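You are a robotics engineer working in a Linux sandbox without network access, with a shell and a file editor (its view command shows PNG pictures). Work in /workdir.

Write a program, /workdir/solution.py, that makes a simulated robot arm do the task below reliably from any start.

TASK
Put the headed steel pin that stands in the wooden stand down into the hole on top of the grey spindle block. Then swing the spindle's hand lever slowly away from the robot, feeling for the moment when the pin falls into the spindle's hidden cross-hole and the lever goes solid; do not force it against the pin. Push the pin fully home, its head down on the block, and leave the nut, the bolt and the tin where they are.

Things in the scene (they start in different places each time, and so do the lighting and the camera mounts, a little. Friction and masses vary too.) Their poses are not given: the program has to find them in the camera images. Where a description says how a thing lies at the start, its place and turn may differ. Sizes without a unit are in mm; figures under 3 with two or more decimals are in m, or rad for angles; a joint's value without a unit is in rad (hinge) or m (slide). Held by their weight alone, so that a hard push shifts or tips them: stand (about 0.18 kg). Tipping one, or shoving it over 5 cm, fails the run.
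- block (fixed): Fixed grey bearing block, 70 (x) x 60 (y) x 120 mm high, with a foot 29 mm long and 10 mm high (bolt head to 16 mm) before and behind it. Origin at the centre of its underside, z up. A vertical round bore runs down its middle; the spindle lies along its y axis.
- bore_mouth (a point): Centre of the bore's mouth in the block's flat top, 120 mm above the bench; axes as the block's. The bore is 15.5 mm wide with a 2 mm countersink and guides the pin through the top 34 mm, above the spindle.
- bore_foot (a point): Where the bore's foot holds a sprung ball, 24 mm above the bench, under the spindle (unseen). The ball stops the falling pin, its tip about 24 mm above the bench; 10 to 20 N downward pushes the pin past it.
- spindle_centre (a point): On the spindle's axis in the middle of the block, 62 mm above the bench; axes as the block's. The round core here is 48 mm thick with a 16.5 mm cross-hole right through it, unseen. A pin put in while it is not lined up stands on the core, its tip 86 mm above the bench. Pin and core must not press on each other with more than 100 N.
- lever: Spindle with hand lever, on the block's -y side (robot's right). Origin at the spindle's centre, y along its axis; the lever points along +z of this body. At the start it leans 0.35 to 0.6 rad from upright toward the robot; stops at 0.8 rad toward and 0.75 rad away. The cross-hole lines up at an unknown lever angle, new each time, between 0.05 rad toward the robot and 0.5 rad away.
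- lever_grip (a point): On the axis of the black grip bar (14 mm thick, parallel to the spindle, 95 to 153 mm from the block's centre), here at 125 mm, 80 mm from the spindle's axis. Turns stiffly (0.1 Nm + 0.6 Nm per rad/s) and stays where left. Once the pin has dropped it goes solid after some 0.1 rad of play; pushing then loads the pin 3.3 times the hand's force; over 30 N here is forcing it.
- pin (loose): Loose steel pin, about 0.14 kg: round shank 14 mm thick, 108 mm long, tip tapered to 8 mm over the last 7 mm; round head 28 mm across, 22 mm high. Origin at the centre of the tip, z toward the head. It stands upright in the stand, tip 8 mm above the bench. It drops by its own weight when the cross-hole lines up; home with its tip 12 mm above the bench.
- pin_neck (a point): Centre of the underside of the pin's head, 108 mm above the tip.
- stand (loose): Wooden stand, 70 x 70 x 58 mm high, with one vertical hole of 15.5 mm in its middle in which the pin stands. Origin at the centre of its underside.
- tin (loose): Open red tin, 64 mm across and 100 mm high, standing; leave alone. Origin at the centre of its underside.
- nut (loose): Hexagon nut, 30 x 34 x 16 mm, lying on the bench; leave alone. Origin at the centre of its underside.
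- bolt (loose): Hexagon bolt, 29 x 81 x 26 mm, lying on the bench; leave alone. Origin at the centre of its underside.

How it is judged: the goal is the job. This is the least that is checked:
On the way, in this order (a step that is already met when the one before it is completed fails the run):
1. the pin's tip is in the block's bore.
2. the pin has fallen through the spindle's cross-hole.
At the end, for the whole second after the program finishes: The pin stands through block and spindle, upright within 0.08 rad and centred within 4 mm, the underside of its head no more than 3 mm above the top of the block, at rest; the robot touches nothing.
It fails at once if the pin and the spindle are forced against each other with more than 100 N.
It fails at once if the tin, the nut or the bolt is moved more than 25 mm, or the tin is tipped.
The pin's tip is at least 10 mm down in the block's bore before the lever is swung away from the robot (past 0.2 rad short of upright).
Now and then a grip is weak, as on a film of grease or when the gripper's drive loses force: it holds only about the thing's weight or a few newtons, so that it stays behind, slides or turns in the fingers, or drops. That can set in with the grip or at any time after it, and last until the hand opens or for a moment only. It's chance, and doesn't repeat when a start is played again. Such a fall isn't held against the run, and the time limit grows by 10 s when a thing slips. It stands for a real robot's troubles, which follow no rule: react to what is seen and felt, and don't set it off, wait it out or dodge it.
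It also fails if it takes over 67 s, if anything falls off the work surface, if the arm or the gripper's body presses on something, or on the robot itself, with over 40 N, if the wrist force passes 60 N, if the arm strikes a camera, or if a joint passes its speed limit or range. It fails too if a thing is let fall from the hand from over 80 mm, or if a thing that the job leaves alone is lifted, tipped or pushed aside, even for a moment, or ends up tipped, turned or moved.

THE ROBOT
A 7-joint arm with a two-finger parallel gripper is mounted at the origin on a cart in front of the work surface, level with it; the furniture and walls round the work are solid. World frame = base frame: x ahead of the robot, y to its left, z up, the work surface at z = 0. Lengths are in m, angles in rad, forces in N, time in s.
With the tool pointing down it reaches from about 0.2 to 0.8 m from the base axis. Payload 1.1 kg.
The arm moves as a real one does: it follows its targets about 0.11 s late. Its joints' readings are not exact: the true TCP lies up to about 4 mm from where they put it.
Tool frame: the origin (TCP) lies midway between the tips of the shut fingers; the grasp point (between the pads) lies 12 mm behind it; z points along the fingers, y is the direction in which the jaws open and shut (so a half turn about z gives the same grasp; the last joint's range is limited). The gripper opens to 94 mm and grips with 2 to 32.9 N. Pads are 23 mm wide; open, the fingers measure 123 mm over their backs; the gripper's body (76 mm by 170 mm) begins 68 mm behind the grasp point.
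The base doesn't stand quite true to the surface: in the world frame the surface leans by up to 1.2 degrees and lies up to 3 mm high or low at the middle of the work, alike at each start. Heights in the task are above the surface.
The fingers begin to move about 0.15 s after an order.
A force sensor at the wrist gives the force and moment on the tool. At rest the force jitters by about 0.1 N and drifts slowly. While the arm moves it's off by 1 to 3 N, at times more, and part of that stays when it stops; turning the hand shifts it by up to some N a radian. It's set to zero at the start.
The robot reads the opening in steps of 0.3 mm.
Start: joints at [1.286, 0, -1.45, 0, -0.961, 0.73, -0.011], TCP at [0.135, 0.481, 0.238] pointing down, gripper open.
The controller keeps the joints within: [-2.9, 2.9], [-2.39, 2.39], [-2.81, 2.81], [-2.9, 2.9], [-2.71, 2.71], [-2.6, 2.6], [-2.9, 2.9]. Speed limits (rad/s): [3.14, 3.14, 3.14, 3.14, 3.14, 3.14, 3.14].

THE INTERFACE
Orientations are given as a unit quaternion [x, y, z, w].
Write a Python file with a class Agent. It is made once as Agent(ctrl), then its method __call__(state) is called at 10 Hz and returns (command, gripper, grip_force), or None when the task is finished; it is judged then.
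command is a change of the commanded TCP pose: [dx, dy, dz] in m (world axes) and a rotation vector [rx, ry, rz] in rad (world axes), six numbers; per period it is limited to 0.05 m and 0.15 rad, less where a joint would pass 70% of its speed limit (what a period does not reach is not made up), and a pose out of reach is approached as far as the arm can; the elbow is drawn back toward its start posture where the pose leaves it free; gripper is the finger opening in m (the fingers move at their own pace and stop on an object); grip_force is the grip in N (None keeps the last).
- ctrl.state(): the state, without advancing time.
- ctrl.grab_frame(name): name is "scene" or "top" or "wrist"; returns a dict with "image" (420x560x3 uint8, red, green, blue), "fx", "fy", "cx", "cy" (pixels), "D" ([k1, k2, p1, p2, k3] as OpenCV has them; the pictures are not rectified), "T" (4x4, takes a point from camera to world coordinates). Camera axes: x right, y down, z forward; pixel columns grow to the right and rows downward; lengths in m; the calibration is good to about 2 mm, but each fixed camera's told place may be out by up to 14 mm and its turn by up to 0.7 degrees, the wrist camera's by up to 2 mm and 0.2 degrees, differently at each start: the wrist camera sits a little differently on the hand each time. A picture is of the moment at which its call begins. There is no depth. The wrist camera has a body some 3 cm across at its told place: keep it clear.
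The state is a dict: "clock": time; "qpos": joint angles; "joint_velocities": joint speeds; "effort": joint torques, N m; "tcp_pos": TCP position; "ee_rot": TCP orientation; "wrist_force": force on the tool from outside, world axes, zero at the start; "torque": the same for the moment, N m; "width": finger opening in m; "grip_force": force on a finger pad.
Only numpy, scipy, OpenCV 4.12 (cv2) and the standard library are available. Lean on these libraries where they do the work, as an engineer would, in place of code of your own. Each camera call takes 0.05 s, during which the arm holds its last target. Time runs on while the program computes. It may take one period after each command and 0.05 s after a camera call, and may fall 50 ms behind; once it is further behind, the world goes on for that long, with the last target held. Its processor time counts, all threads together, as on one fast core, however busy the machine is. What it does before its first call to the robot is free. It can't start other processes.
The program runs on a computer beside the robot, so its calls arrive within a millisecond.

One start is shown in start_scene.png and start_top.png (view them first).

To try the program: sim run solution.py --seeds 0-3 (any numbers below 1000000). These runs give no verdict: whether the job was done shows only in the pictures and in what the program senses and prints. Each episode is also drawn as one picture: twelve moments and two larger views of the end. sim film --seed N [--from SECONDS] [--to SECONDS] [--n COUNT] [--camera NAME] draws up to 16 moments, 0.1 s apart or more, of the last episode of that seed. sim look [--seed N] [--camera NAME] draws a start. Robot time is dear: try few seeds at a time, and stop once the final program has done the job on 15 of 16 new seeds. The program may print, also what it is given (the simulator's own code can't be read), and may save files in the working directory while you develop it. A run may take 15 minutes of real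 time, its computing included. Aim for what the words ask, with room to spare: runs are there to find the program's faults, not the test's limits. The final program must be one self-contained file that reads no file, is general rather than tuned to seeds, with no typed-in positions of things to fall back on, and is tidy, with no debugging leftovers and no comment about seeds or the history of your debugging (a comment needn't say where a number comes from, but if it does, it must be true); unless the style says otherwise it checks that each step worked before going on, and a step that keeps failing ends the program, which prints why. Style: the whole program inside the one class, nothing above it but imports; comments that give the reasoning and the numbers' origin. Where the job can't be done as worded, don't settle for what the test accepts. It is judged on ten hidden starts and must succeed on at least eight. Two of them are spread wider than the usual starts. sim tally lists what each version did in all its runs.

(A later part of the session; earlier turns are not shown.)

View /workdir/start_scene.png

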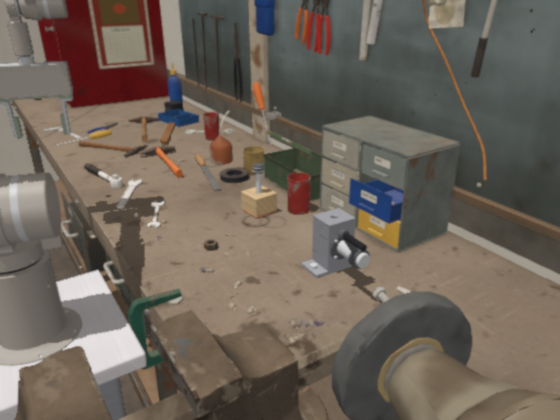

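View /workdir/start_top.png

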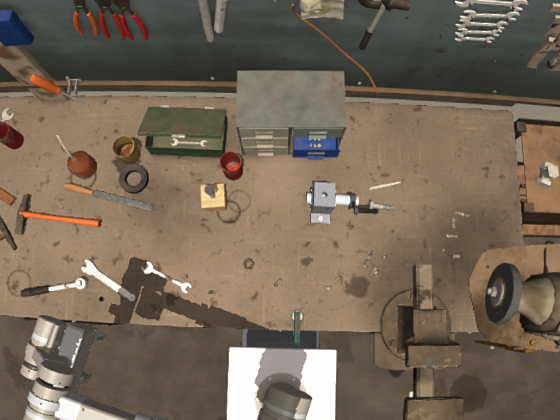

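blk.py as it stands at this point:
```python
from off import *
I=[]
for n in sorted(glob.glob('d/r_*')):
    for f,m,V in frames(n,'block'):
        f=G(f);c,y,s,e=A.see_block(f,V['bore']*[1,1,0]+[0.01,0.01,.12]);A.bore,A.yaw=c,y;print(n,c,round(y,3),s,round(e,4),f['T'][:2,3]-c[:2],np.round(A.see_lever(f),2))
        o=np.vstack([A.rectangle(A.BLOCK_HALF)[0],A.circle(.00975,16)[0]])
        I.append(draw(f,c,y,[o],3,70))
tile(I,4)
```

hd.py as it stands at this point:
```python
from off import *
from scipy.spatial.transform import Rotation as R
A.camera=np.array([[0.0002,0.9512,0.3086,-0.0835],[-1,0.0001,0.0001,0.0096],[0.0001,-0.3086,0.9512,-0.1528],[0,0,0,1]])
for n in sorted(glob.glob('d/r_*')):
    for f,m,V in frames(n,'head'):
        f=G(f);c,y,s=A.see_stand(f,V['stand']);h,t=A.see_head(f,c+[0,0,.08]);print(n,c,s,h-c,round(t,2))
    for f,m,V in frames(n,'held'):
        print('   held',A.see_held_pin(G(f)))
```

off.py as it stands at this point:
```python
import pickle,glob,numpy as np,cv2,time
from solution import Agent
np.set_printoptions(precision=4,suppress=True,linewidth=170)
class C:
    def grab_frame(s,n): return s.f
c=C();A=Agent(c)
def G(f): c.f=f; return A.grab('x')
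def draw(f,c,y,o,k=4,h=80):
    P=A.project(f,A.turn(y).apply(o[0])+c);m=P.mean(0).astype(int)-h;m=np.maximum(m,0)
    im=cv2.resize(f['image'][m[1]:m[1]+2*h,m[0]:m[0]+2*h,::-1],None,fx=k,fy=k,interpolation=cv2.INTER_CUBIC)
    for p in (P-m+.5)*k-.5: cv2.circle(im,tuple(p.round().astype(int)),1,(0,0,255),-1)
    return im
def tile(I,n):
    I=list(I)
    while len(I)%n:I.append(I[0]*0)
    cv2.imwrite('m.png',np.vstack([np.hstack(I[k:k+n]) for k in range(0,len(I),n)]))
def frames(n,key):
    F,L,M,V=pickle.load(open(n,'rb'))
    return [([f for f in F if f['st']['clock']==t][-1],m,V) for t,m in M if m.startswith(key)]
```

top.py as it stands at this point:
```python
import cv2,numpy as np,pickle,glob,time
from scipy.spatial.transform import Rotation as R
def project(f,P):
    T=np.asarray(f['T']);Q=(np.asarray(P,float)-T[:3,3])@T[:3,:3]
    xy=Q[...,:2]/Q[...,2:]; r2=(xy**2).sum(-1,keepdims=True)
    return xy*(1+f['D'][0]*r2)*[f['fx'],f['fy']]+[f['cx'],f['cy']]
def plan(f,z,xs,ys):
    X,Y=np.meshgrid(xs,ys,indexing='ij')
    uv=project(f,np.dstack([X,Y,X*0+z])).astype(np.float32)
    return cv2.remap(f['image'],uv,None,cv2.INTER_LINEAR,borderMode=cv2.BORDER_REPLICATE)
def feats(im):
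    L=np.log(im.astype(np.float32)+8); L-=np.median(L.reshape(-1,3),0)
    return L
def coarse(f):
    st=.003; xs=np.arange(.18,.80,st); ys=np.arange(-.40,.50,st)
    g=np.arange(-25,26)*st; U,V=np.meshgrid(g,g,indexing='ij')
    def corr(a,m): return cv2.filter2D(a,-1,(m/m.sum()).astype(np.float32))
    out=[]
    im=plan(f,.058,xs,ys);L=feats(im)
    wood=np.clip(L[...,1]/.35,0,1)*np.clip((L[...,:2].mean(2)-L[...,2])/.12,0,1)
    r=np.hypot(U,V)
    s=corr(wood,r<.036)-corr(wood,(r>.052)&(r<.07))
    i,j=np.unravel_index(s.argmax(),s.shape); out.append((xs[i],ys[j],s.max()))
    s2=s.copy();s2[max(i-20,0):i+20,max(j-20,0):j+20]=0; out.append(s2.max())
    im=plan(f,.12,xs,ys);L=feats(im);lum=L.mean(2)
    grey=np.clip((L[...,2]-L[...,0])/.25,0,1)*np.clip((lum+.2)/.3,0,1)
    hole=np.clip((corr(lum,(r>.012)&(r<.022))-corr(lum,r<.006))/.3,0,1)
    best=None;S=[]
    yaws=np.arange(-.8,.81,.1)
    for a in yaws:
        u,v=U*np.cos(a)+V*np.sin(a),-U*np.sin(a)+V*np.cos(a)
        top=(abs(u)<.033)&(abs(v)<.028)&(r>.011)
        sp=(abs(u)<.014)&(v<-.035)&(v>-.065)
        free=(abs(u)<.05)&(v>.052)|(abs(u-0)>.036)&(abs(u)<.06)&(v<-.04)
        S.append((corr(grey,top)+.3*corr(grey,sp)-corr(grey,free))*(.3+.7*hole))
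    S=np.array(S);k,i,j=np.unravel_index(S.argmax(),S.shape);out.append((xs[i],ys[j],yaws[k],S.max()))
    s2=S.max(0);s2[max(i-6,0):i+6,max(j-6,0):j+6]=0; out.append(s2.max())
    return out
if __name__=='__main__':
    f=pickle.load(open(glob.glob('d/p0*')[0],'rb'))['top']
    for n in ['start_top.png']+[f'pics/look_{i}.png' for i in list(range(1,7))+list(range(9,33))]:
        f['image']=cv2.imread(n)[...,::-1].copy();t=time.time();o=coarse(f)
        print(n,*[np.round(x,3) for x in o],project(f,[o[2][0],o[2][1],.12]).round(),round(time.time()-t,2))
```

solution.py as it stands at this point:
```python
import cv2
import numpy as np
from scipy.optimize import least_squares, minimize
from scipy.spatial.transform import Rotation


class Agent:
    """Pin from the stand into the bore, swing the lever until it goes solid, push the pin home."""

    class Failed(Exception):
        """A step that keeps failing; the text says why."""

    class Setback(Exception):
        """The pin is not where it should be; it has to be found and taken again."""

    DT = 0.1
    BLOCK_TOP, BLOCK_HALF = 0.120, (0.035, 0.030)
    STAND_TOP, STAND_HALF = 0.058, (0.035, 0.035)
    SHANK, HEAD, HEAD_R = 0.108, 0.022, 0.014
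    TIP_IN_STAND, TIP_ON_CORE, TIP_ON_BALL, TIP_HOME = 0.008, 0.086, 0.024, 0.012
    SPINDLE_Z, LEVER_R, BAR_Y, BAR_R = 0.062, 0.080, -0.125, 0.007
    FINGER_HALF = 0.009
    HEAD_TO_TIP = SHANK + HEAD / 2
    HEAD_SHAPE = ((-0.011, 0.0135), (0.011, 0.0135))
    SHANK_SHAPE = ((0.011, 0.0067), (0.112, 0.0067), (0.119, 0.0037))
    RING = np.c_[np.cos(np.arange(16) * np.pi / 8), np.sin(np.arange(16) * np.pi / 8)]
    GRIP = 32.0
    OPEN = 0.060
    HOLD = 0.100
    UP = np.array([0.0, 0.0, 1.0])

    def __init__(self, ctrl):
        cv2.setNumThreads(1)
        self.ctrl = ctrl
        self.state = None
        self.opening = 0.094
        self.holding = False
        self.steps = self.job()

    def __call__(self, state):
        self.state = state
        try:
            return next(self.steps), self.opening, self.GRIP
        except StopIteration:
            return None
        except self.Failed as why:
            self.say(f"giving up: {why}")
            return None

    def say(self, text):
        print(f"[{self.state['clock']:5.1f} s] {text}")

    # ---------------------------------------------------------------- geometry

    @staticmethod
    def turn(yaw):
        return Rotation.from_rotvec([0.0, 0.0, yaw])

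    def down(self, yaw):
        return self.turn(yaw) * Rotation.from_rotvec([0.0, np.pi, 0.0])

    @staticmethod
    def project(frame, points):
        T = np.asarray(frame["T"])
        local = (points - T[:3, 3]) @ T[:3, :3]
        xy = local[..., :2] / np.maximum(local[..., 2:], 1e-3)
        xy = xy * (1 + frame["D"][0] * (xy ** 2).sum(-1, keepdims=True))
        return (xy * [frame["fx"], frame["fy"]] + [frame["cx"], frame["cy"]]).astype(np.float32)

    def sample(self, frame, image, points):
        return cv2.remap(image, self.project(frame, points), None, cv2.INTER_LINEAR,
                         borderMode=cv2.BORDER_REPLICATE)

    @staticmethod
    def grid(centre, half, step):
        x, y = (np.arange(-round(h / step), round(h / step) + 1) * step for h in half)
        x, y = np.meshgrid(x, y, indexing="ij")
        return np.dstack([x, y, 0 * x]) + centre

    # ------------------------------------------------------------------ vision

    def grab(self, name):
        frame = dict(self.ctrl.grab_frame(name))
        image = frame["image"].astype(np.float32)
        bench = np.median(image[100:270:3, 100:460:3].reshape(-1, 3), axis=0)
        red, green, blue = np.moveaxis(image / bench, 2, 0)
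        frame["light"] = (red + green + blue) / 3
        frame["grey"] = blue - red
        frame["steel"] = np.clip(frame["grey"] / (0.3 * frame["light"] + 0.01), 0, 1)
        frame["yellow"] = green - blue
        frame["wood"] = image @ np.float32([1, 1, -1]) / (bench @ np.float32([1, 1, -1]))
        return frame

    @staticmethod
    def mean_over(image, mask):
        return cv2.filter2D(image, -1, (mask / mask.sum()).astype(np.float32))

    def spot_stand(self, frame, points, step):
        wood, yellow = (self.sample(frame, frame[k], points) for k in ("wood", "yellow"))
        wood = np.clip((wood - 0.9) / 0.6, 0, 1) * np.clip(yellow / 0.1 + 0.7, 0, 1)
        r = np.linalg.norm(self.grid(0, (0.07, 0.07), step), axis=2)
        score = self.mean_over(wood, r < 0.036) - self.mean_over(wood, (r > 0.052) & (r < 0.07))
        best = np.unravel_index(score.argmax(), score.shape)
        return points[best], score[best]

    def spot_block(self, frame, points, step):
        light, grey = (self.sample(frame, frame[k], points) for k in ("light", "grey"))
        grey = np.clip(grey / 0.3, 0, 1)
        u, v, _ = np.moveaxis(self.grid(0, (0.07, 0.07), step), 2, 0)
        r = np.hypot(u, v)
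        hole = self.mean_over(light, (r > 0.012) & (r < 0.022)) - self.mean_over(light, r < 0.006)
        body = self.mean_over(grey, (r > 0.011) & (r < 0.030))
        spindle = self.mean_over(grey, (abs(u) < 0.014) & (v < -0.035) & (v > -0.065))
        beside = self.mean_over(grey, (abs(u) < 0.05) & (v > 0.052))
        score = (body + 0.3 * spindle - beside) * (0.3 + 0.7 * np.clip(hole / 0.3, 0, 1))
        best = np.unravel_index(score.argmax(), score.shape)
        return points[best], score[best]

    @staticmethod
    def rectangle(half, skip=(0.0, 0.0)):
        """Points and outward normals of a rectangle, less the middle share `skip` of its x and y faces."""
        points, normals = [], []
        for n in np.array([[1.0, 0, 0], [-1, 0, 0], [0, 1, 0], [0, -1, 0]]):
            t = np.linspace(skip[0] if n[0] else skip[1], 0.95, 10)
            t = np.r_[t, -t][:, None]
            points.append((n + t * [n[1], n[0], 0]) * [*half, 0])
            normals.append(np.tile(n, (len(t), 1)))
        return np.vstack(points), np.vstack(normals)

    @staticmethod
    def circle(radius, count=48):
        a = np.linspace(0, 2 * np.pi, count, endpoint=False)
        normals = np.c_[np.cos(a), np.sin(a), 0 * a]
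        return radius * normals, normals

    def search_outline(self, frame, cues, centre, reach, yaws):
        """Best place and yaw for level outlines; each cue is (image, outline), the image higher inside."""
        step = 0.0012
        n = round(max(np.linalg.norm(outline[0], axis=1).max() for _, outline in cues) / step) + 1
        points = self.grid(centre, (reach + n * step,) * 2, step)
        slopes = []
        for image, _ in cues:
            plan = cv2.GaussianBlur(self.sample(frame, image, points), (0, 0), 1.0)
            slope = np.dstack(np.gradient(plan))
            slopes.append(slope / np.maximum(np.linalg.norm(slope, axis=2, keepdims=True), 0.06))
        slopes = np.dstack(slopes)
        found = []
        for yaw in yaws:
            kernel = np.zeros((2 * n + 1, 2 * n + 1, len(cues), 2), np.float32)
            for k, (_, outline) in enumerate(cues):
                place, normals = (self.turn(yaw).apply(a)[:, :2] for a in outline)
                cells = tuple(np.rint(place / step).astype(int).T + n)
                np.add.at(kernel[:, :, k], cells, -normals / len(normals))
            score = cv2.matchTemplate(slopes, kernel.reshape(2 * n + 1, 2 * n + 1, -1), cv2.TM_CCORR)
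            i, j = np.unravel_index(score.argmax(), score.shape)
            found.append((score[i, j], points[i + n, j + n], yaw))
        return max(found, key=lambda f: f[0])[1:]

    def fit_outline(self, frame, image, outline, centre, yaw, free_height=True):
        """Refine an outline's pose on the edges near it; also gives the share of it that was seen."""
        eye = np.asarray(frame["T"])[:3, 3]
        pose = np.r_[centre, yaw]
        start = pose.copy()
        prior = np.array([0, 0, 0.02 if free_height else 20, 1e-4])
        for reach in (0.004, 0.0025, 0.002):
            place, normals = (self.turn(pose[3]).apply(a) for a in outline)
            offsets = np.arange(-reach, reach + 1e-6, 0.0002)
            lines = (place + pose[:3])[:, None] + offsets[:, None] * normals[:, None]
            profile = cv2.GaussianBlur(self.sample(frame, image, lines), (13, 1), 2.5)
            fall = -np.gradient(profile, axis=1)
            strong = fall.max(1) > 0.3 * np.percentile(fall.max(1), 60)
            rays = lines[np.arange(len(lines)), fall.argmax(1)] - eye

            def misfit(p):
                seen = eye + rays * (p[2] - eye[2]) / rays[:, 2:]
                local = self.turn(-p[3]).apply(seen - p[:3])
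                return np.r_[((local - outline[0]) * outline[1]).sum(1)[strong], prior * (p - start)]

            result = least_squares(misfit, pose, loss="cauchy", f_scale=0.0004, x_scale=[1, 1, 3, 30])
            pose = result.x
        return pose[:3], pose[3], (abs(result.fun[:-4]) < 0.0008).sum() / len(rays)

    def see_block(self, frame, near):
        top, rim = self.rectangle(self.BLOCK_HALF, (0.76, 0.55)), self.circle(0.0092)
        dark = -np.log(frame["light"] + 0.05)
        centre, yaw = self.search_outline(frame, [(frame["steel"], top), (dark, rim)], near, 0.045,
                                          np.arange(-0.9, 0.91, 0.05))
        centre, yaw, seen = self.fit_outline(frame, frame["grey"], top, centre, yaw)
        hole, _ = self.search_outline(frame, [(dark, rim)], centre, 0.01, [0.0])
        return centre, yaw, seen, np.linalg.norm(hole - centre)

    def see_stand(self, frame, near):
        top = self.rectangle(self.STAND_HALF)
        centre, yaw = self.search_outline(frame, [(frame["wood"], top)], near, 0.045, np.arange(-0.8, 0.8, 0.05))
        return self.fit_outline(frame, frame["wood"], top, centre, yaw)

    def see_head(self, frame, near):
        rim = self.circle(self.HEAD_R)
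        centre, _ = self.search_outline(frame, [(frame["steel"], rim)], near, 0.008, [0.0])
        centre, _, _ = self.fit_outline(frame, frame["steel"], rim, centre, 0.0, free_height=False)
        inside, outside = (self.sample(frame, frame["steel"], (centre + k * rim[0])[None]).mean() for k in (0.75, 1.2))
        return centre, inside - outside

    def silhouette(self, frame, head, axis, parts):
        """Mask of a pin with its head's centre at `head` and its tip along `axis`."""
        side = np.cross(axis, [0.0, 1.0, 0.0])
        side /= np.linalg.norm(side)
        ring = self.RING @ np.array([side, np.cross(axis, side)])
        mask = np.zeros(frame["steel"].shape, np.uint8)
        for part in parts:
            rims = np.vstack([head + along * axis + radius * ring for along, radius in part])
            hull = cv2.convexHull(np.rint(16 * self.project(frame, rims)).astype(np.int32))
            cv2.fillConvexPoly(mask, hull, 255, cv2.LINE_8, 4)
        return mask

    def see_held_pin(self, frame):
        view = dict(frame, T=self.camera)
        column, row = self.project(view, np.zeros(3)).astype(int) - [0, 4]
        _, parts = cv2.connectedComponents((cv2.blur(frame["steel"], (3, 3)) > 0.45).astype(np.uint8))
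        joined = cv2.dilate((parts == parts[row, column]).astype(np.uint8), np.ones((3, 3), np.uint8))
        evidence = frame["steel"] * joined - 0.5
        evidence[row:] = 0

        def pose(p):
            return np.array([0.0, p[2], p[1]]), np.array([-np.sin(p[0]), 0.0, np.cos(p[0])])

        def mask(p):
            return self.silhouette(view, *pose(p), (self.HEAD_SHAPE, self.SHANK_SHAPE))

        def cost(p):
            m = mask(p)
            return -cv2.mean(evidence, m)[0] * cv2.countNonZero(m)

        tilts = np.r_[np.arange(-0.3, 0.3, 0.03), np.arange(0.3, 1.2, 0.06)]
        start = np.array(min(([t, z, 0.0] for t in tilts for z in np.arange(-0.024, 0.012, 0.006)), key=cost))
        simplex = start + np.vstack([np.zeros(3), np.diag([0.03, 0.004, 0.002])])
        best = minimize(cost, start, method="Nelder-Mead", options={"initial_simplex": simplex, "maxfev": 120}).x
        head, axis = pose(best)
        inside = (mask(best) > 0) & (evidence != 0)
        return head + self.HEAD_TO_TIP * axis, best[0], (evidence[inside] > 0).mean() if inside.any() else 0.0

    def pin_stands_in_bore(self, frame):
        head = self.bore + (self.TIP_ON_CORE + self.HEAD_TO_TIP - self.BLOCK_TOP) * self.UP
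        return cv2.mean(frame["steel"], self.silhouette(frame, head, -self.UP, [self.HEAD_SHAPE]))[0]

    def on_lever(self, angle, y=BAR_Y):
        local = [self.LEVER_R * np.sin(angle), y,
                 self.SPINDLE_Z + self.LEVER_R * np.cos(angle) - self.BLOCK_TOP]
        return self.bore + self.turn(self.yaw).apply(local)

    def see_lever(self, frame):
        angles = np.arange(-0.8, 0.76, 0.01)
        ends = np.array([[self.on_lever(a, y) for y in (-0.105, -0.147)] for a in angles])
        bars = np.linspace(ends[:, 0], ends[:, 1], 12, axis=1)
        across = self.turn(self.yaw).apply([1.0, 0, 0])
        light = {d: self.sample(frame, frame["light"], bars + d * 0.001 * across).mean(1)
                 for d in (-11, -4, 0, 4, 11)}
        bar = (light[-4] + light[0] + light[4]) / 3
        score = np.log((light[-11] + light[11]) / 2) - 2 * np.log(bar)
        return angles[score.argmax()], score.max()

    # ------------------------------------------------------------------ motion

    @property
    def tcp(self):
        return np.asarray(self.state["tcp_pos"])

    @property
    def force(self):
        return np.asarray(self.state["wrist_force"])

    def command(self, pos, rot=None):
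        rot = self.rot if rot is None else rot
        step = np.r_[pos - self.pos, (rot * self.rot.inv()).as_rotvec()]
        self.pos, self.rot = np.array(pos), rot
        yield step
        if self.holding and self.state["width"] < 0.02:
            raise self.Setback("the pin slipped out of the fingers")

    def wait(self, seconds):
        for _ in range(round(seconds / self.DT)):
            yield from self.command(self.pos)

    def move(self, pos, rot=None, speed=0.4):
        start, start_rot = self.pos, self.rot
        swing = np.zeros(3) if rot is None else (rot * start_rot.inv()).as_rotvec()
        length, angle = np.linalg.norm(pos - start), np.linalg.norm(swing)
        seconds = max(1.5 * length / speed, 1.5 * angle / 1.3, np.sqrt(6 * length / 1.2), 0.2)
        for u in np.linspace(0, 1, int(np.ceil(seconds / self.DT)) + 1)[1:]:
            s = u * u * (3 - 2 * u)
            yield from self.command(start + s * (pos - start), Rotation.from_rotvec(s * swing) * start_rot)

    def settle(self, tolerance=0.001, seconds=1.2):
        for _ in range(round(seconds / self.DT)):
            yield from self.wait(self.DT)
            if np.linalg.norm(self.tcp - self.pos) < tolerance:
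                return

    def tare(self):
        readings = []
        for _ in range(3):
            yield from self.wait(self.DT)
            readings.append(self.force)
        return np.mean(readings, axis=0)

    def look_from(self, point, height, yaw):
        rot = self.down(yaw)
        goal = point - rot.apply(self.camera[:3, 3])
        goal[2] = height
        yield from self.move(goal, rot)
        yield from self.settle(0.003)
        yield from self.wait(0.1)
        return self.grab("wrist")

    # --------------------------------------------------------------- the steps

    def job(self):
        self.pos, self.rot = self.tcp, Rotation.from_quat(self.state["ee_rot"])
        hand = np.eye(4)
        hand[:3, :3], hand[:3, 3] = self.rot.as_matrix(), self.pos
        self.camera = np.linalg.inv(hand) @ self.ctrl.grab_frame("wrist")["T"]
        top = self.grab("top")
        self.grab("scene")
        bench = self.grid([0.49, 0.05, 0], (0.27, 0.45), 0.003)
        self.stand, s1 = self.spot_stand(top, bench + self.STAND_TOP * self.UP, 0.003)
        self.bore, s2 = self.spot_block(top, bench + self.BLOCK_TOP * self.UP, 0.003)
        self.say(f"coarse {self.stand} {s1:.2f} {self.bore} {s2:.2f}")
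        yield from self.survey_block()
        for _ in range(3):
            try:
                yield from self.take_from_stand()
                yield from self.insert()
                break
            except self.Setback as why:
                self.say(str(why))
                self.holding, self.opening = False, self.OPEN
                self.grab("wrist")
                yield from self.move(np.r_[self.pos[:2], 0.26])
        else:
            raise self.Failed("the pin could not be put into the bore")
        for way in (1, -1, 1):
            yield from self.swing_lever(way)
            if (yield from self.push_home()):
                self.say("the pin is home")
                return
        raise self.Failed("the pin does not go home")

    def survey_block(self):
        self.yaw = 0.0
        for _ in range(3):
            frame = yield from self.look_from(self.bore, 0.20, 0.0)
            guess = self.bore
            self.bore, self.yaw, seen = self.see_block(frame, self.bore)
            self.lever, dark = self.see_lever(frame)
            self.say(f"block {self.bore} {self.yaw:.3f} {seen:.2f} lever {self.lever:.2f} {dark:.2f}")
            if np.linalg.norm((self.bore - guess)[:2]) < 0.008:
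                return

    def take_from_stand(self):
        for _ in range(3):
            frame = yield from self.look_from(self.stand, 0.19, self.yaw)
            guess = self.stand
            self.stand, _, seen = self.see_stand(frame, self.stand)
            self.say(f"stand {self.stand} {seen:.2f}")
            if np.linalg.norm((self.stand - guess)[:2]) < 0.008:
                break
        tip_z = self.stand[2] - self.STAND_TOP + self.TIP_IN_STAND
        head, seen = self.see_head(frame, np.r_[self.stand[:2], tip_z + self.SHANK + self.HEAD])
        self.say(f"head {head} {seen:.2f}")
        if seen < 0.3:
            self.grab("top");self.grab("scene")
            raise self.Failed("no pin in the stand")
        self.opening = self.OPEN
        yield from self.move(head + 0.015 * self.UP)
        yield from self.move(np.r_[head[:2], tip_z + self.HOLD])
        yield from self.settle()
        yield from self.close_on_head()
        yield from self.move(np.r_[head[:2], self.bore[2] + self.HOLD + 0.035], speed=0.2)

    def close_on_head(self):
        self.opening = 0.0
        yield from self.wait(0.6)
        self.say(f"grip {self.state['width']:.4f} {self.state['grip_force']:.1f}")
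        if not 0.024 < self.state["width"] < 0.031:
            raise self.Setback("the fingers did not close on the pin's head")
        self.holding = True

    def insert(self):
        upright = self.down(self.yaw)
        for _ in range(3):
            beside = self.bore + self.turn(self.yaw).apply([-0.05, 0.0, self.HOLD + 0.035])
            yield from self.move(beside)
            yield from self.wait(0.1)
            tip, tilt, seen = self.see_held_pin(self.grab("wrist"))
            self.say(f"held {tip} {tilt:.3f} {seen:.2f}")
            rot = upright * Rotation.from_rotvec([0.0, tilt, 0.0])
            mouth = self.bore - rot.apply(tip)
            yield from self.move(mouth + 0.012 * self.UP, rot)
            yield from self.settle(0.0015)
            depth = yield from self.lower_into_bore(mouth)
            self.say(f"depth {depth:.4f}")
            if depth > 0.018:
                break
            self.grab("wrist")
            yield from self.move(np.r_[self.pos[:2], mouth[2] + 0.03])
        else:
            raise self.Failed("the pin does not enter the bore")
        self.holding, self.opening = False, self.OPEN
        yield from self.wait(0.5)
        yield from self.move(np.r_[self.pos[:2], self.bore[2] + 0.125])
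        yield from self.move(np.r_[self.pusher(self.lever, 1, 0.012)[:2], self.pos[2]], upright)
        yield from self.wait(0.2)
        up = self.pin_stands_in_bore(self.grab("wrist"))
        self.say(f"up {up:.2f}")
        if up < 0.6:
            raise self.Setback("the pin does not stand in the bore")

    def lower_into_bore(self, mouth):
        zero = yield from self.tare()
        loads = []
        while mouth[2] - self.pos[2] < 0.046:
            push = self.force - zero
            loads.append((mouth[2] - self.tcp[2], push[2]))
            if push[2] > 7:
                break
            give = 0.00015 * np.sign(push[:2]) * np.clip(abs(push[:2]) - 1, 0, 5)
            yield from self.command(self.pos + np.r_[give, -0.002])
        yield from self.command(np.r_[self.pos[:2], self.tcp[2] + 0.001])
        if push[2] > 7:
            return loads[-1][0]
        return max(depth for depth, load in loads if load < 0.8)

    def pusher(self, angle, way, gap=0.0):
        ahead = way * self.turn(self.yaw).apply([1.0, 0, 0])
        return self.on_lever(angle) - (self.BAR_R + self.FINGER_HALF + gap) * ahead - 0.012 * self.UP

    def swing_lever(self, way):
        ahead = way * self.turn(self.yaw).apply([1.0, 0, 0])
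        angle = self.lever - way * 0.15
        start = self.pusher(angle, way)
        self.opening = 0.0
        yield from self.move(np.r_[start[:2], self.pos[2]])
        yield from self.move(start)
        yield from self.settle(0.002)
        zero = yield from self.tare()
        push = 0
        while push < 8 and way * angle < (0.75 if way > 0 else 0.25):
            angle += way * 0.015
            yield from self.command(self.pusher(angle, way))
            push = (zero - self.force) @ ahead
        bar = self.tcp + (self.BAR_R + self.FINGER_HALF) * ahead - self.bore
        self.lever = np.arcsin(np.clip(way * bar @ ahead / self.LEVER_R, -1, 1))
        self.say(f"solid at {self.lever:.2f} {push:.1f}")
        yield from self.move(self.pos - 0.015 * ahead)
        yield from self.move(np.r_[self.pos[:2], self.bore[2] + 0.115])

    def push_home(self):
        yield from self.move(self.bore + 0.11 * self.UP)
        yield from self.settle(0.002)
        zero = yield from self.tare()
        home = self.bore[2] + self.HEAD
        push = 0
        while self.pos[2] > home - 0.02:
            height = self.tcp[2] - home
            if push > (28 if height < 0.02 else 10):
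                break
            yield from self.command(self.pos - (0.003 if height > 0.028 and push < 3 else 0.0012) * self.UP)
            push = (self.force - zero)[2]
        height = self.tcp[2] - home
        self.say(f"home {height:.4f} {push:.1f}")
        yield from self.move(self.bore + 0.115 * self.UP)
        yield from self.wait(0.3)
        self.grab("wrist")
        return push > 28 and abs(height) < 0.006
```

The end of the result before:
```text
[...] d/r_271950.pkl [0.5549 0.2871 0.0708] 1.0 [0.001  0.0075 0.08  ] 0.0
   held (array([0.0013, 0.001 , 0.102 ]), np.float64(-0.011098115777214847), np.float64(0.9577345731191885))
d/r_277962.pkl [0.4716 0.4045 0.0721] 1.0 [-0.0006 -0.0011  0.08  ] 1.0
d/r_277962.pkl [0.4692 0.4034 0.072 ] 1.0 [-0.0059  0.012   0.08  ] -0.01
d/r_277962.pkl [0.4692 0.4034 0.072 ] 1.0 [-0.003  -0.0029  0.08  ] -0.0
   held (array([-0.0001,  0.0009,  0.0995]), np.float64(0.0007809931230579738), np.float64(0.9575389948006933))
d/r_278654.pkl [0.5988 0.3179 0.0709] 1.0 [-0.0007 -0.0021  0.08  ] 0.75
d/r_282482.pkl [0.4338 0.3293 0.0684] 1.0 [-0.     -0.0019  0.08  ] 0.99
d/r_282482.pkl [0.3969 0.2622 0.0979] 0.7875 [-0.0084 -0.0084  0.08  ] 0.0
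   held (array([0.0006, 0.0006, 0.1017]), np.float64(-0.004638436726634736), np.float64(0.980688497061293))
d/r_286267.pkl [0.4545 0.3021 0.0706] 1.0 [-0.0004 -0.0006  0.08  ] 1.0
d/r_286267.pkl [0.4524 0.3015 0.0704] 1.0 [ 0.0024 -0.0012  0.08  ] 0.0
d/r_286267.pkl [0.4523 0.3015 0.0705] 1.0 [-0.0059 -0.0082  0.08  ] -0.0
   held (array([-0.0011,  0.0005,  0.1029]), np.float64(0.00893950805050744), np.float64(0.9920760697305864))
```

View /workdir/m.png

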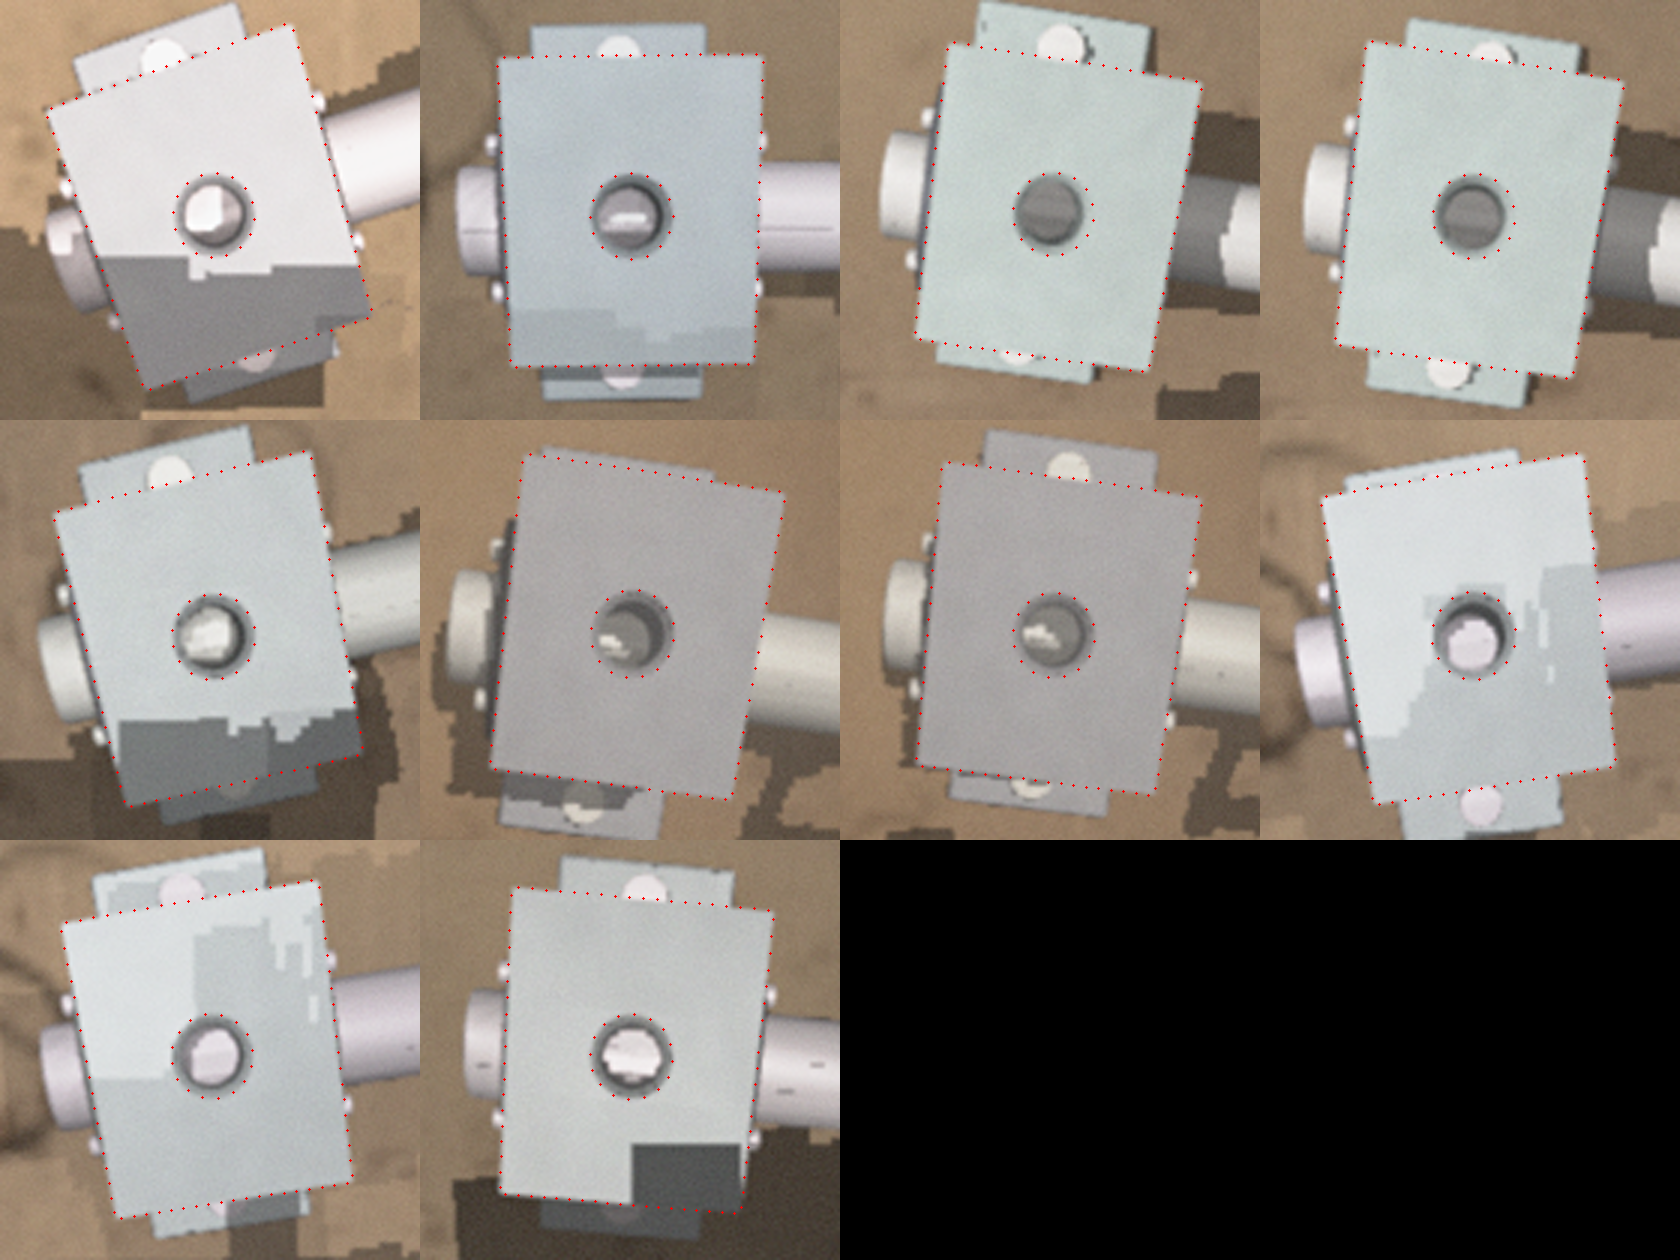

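```bash
cd /workdir; python3 - <<'E'
s=open('solution.py').read()
s=s.replace('np.clip(frame["grey"] / (0.3 * frame["light"] + 0.01), 0, 1)','np.clip(np.minimum(blue - red, 2 * (blue - green)) / (0.3 * frame["light"] + 0.01), 0, 1)\n        frame["red"] = red - 1.5 * green')
s=s.replace("self.opening, self.GRIP","self.opening, self.grip").replace("        self.holding = False\n","        self.grip = self.GRIP\n        self.holding = False\n",1)
s=s.replace("HOLD = 0.100","HOLD = 0.102\n    LIGHT_GRIP = 3.0")
s=s.replace('''    def down(self, yaw):
        return self.turn(yaw) * Rotation.from_rotvec([0.0, np.pi, 0.0])
''','''    @staticmethod
    def orientation(angles):
        yaw, roll, pitch = angles
        return Rotation.from_euler("ZXY", [yaw, roll, np.pi + pitch])
''')
s=s.replace('''    def on_lever(''','''    def spot_tin(self, frame, points, step):
        red = np.clip(self.sample(frame, frame["red"], points) / 0.15, 0, 1)
        r = np.linalg.norm(self.grid(0, (0.04, 0.04), step), axis=2)
        score = self.mean_over(red, r < 0.035)
        return points[np.unravel_index(score.argmax(), score.shape)]

    def spot_lying_pin(self, frame, image, points, step, turn_step):
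        plan = self.sample(frame, image, points)
        offsets = self.grid(0, (0.08, 0.08), step)
        middle = 0.054
        found = []
        for heading in np.arange(-np.pi, np.pi, turn_step):
            axis = self.turn(heading).apply([1.0, 0, 0])
            along, across = offsets @ axis + middle, abs(offsets @ np.cross(self.UP, axis))
            head = np.maximum(abs(along) - self.HEAD / 2, across - self.HEAD_R)
            shank = np.maximum(abs(along - 0.0635) - 0.0525, across - 0.007)
            outside = np.minimum(head, shank)
            pin, band = outside < 0, (outside > 0) & (outside < 0.008)
            score = cv2.filter2D(plan, -1, (pin / pin.sum() - band / band.sum()).astype(np.float32))
            best = np.unravel_index(score.argmax(), score.shape)
            found.append((score[best], points[best] - middle * axis, heading))
        return max(found, key=lambda f: f[0])

    def clearance(self, tcp, angles):
        boxes = (((-0.012, -0.037, -0.08), (0.012, 0.037, 0.0)),
                 ((-0.038, -0.085, -0.15), (0.038, 0.085, -0.08)),
                 ((-0.100, -0.030, -0.17), (0.0, 0.030, -0.11)))
        hand = np.vstack([np.stack(np.meshgrid(*np.linspace(low, high, 9).T), -1).reshape(-1, 3)
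                          for low, high in boxes])
        hand = self.orientation(angles).apply(hand) + tcp
        obstacles = ((self.bore, self.yaw, (0.035, 0.042)),
                     (self.on_lever(self.lever, -0.11) + self.BAR_R * self.UP, self.yaw, (0.015, 0.045)),
                     (self.bore + self.turn(self.yaw).apply([0, -0.065, -0.035]), self.yaw, (0.025, 0.04)),
                     (self.stand, self.stand_yaw, self.STAND_HALF),
                     (self.tin, 0.0, (0.038, 0.038)))
        gaps = []
        for top, yaw, half in obstacles:
            local = self.turn(-yaw).apply(hand - top)
            beyond = np.c_[abs(local[:, :2]) - half, local[:, 2]]
            gaps.append(np.linalg.norm(np.maximum(beyond, 0), axis=1).min())
        return min(gaps)

    def on_lever(''')
a=s.index('    def command(');b=s.index('    def wait(')
s=s[:a]+'''    def command(self, pos, angles=None):
        if angles is not None:
            self.angles = np.array(angles)
        rot = self.orientation(self.angles)
        step = np.r_[pos - self.pos, (rot * self.rot.inv()).as_rotvec()]
        self.pos, self.rot = np.array(pos), rot
        yield step
        if self.holding and self.state["width"] < 0.02:
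            raise self.Setback("the pin slipped out of the fingers")

'''+s[b:]
a=s.index('    def move(');b=s.index('    def settle(')
s=s[:a]+'''    def move(self, pos, angles=None, speed=0.4):
        start, start_angles = self.pos, self.angles
        swing = np.zeros(3) if angles is None else angles - start_angles
        length, angle = np.linalg.norm(pos - start), np.linalg.norm(swing)
        seconds = max(1.5 * length / speed, 1.5 * angle / 1.3, np.sqrt(6 * length / 1.2), 0.2)
        for u in np.linspace(0, 1, int(np.ceil(seconds / self.DT)) + 1)[1:]:
            s = u * u * (3 - 2 * u)
            yield from self.command(start + s * (pos - start), start_angles + s * swing)

    def rise(self, height, speed=0.4):
        yield from self.move(np.r_[self.pos[:2], height], speed=speed)

'''+s[b:]
s=s.replace('''        rot = self.down(yaw)
        goal = point - rot.apply(self.camera[:3, 3])''','''        goal = point - self.orientation((yaw, 0, 0)).apply(self.camera[:3, 3])''').replace("self.move(goal, rot)","self.move(goal, (yaw, 0, 0))")
a=s.index('    def job(');b=s.index('    def pusher(')
s=s[:a]+'''    def job(self):
        self.survey_bench()
        yield from self.survey_block()
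        yield from self.put_pin_in_bore()
        for way in (1, -1, 1):
            yield from self.swing_lever(way)
            if (yield from self.push_home()):
                self.say("the pin is home")
                return
        raise self.Failed("the pin does not go home")

    def survey_bench(self):
        self.pos, self.rot = self.tcp, Rotation.from_quat(self.state["ee_rot"])
        outward = self.rot.apply([-1.0, 0, 0])
        self.angles = np.array([np.arctan2(outward[1], outward[0]), 0, 0])
        self.park = self.pos, self.angles
        hand = np.eye(4)
        hand[:3, :3], hand[:3, 3] = self.rot.as_matrix(), self.pos
        self.camera = np.linalg.inv(hand) @ self.ctrl.grab_frame("wrist")["T"]
        self.first_view = top = self.grab("top")
        self.bench = self.grid([0.49, 0.05, 0], (0.27, 0.45), 0.003)
        self.stand, s1 = self.spot_stand(top, self.bench + self.STAND_TOP * self.UP, 0.003)
        self.bore, s2 = self.spot_block(top, self.bench + self.BLOCK_TOP * self.UP, 0.003)
        self.tin = self.spot_tin(top, self.bench + 0.08 * self.UP, 0.003) + 0.02 * self.UP
        self.say(f"coarse {self.stand} {s1:.2f} {self.bore} {s2:.2f} tin {self.tin}")

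    def survey_block(self):
        rough = self.bore
        for height in (0.20, 0.20, 0.22, 0.24):
            frame = yield from self.look_from(self.bore, height, 0.0)
            centre, self.yaw, seen, miss = self.see_block(frame, self.bore)
            moved = np.linalg.norm((centre - self.bore)[:2])
            self.say(f"block {centre} {self.yaw:.3f} {seen:.2f} {miss:.4f}")
            self.bore = np.r_[centre[:2], self.BLOCK_TOP]
            if seen > 0.6 and miss < 0.003 and moved < 0.015:
                break
        else:
            raise self.Failed("the block's top and bore cannot be made out")
        self.bore = centre
        self.top_error = centre - rough
        self.stand, self.tin = self.stand + self.top_error, self.tin + self.top_error
        self.lever, dark = self.see_lever(frame)
        self.say(f"lever {self.lever:.2f} {dark:.2f}")

    def put_pin_in_bore(self):
        take = self.take_from_stand
        for _ in range(5):
            try:
                yield from take()
                yield from self.insert()
                return
            except self.Setback as why:
                self.say(str(why))
            where = self.tcp
            self.holding, self.opening, self.grip = False, self.OPEN, self.GRIP
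            yield from self.wait(0.3)
            yield from self.rise(max(self.pos[2], self.bore[2] + 0.125))
            if np.linalg.norm((where - self.bore)[:2]) < 0.04 and (yield from self.check_bore()):
                return
            near_stand = np.linalg.norm((where - self.stand)[:2]) < 0.04
            take = self.take_from_stand if near_stand else self.take_from_bench
        raise self.Failed("the pin could not be put into the bore")

    def take_from_stand(self):
        for height in (0.19, 0.19, 0.21, 0.23):
            frame = yield from self.look_from(self.stand, height, self.yaw)
            centre, self.stand_yaw, seen = self.see_stand(frame, self.stand)
            moved = np.linalg.norm((centre - self.stand)[:2])
            self.say(f"stand {centre} {seen:.2f}")
            self.stand = np.r_[centre[:2], self.stand[2]]
            if seen > 0.6 and moved < 0.008:
                break
        else:
            raise self.Failed("the stand cannot be made out")
        self.stand = centre
        tip_z = self.stand[2] - self.STAND_TOP + self.TIP_IN_STAND
        head, contrast = self.see_head(frame, np.r_[self.stand[:2], tip_z + self.SHANK + self.HEAD])
        self.say(f"head {head} {contrast:.2f}")
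        if contrast < 0.45:
            return (yield from self.take_from_bench())
        self.opening = self.OPEN
        yield from self.move(head + 0.015 * self.UP)
        yield from self.rise(tip_z + self.HOLD)
        yield from self.settle()
        yield from self.close_on_head()
        yield from self.rise(self.bore[2] + self.HOLD + 0.035, speed=0.2)

    def close_on_head(self):
        self.opening = 0.0
        yield from self.wait(0.6)
        self.say(f"grip {self.state['width']:.4f} {self.state['grip_force']:.1f}")
        if not 0.024 < self.state["width"] < 0.031:
            raise self.Setback("the fingers did not close on the pin's head")
        if self.state["grip_force"] < self.grip / 2:
            raise self.Setback("the grip is weak")
        self.holding = True

    def find_lying_pin(self):
        yield from self.rise(max(self.pos[2], self.park[0][2]))
        yield from self.move(*self.park)
        yield from self.wait(0.3)
        frame = self.grab("top")
        new = frame["steel"] - cv2.dilate(self.first_view["steel"], np.ones((2, 2), np.uint8))
        score, head, heading = self.spot_lying_pin(frame, np.maximum(new, 0), self.bench + 0.01 * self.UP, 0.003, 0.15)
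        self.say(f"lying {head} {heading:.2f} {score:.2f}")
        if score < 0.2:
            raise self.Failed("the fallen pin is nowhere to be seen")
        head = head + self.top_error
        for _ in range(5):
            middle = head + self.turn(heading).apply([0.054, 0, 0])
            frame = yield from self.look_from(middle, 0.2, 0.0)
            last = head
            score, head, heading = self.spot_lying_pin(
                frame, frame["steel"], self.grid(middle, (0.11, 0.11), 0.0012), 0.0012, 0.06)
            self.say(f"lying {head} {heading:.2f} {score:.2f}")
            if score > 0.45 and np.linalg.norm(head - last) < 0.004:
                return head, heading
        raise self.Failed("the fallen pin does not lie still and clear on the bench")

    def take_from_bench(self):
        head, heading = yield from self.find_lying_pin()
        azimuth = np.arctan2(head[1], head[0])
        yaw = azimuth + np.clip((heading - azimuth + np.pi) % (2 * np.pi) - np.pi, -2.8, 2.8)
        head = head + 0.003 * self.UP
        options = [(yaw, roll, pitch) for roll in (0, -0.2, 0.2, -0.4, 0.4) for pitch in (0, -0.3, 0.3, -0.6, 0.6)]

        def room(angles):
            fingers = self.orientation(angles).apply(self.UP)
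            return min(self.clearance(head + d * fingers, angles) for d in (0.012, -0.02, -0.05))

        angles = max(options, key=lambda a: min(room(a), 0.012) - 0.004 * abs(a[1]) - 0.002 * abs(a[2]))
        self.say(f"approach {np.round(angles, 2)} {room(angles):.3f}")
        if room(angles) < 0.003:
            raise self.Failed("the fallen pin lies too close to something to be gripped")
        fingers = self.orientation(angles).apply(self.UP)
        self.opening = 0.044
        above = head - 0.05 * fingers
        yield from self.move(np.r_[above[:2], self.pos[2]], angles)
        yield from self.move(above, speed=0.2)
        yield from self.move(head - 0.012 * fingers, speed=0.1)
        yield from self.settle(0.0015)
        zero = yield from self.tare()
        while (self.force - zero)[2] < 3 and (self.pos - head) @ fingers < 0.026:
            yield from self.command(self.pos + 0.0015 * fingers)
        self.say(f"touch {(self.tcp - head) @ fingers:.4f}")
        yield from self.command(self.tcp - 0.0015 * fingers)
        self.grab("wrist")
        yield from self.close_on_head()
        self.grip = self.LIGHT_GRIP
        yield from self.wait(0.3)
        yield from self.move(self.pos - 0.05 * fingers, speed=0.06)
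        self.grab("wrist")
        yield from self.move(np.r_[self.pos[:2], head[2] + 0.115], (yaw, 0, 0), speed=0.06)
        yield from self.wait(0.5)
        self.say(f"pivot {self.see_held_pin(self.grab('wrist'))}")
        self.grab("scene")
        self.grip = self.GRIP
        yield from self.wait(0.3)
        yield from self.rise(self.bore[2] + self.HOLD + 0.045)

    def insert(self):
        for _ in range(3):
            beside = self.bore + self.turn(self.yaw).apply([-0.05, 0.035, self.HOLD + 0.035])
            yield from self.move(beside, (self.yaw, 0, 0))
            yield from self.wait(0.1)
            tip, tilt, seen = self.see_held_pin(self.grab("wrist"))
            self.say(f"held {tip} {tilt:.3f} {seen:.2f}")
            angles = (self.yaw, 0, tilt)
            mouth = self.bore - self.orientation(angles).apply(tip)
            yield from self.move(mouth + 0.012 * self.UP, angles)
            yield from self.settle(0.0015)
            depth = yield from self.lower_into_bore(mouth)
            self.say(f"depth {depth:.4f}")
            if depth > 0.018:
                break
            self.grab("wrist")
            yield from self.rise(mouth[2] + 0.03)
        else:
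            raise self.Failed("the pin does not enter the bore")
        self.holding, self.opening = False, self.OPEN
        yield from self.wait(0.5)
        yield from self.rise(self.bore[2] + 0.125)
        if not (yield from self.check_bore()):
            raise self.Setback("the pin does not stand in the bore")

    def check_bore(self):
        yield from self.move(np.r_[self.pusher(self.lever, 1, 0.012)[:2], self.pos[2]], (self.yaw, 0, 0))
        yield from self.wait(0.2)
        up = self.pin_stands_in_bore(self.grab("wrist"))
        self.say(f"up {up:.2f}")
        return up > 0.6

    def lower_into_bore(self, mouth):
        zero = yield from self.tare()
        free = -np.inf
        while mouth[2] - self.pos[2] < 0.05:
            push, depth = self.force - zero, mouth[2] - self.tcp[2]
            if push[2] < 1.0 or push[2] > 7:
                free = depth
            if push[2] > 7:
                break
            give = 0.00015 * np.sign(push[:2]) * np.clip(abs(push[:2]) - 1, 0, 5)
            yield from self.command(self.pos + np.r_[give, -0.002])
        yield from self.command(np.r_[self.pos[:2], self.tcp[2] + 0.001])
        return free if push[2] > 1.0 else -np.inf

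'''+s[b:]
open('solution.py','w').write(s)
E
cat > drop.txt <<'E'

Base2=Agent
class Agent(Base2):
    """lets the pin slide out once, part way along the carry"""
    done=False;n=0
    def __call__(s,st):
        r=Base2.__call__(s,st)
        if r is None: return r
        if not s.done and s.holding:
            frac=(s.F[0]['T'][0][3]*1e6%100)/100*.8
            if np.linalg.norm((st['tcp_pos']-s.stand)[:2])>=frac*np.linalg.norm((s.bore-s.stand)[:2]) and st['tcp_pos'][2]>.24:
                s.done=True;s.n=2;print('DROP',round(frac,2),st['tcp_pos'])
        if s.n>0:
            s.n-=1;return r[0],.034,r[2]
        return r
E
python3 blk.py | cut -c1-90; python3 hd.py | grep held; python3 - <<'E'
from off import *
f=dict(pickle.load(open('d/r_278654.pkl','rb'))[0][0]);bench=A.grid([0.49,0.05,0],(0.27,0.45),0.003);I=[]
for n in [f'pics/look_{i}.png' for i in list(range(1,7))+list(range(9,33))]:
    f['image']=cv2.imread(n)[...,::-1].copy();g=G(f);p=A.spot_tin(g,bench+[0,0,.08],.003)
    I.append(draw(g,p+[0,0,.02],0,A.circle(.032,12),3,25))
tile(I,10)
E
```

View /workdir/m.png

```text
d/r_259424.pkl [0.5015 0.0399 0.125 ] 0.317 1.0 0.0 [ 0.002  -0.0014] [-0.35  2.12]
d/r_263668.pkl [0.5451 0.0731 0.128 ] 0.013 1.0 0.0 [-0.0025  0.0043] [-0.36  2.15]
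d/r_271950.pkl [ 0.5845 -0.0475  0.1249] -0.144 0.95 0.0012 [0.0095 0.0078] [-0.47  1.97]
d/r_271950.pkl [ 0.5844 -0.0475  0.1245] -0.145 1.0 0.0012 [-0.0044  0.0009] [-0.47  1.98]
d/r_277962.pkl [0.5499 0.1603 0.1286] 0.223 1.0 0.0 [0.0017 0.004 ] [-0.37  2.07]
d/r_278654.pkl [0.6259 0.0054 0.1256] -0.129 0.925 0.0 [-0.0139  0.018 ] [-0.46  1.48]
d/r_278654.pkl [0.6258 0.0052 0.1257] -0.129 1.0 0.0 [ 0.0021 -0.0001] [-0.46  1.51]
d/r_282482.pkl [0.5575 0.0974 0.1255] 0.155 0.95 0.0012 [-0.0148  0.0069] [-0.56  1.79]
d/r_282482.pkl [0.5576 0.0973 0.1255] 0.156 0.9875 0.0 [0.0032 0.001 ] [-0.57  1.8 ]
d/r_286267.pkl [0.5876 0.0282 0.127 ] -0.084 1.0 0.0 [ 0.0004 -0.0049] [-0.57  2.25]
   held (array([0.0008, 0.0006, 0.1004]), np.float64(-0.007083318621251687), np.float64(0.9383680555555556))
   held (array([-0.0006, -0.0005,  0.1009]), np.float64(0.00492651414081994), np.float64(0.9851239669421488))
   held (array([0.0013, 0.001 , 0.102 ]), np.float64(-0.011098115777214847), np.float64(0.9577345731191885))
   held (array([-0.0002,  0.0009,  0.0989]), np.float64(0.002069345877681825), np.float64(0.9445887445887445))
   held (array([-0.    ,  0.0007,  0.1007]), np.float64(0.0003061575160742617), np.float64(0.980672268907563))
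   held (array([-0.0008,  0.0005,  0.103 ]), np.float64(0.006872248172910308), np.float64(0.9920318725099602))
```

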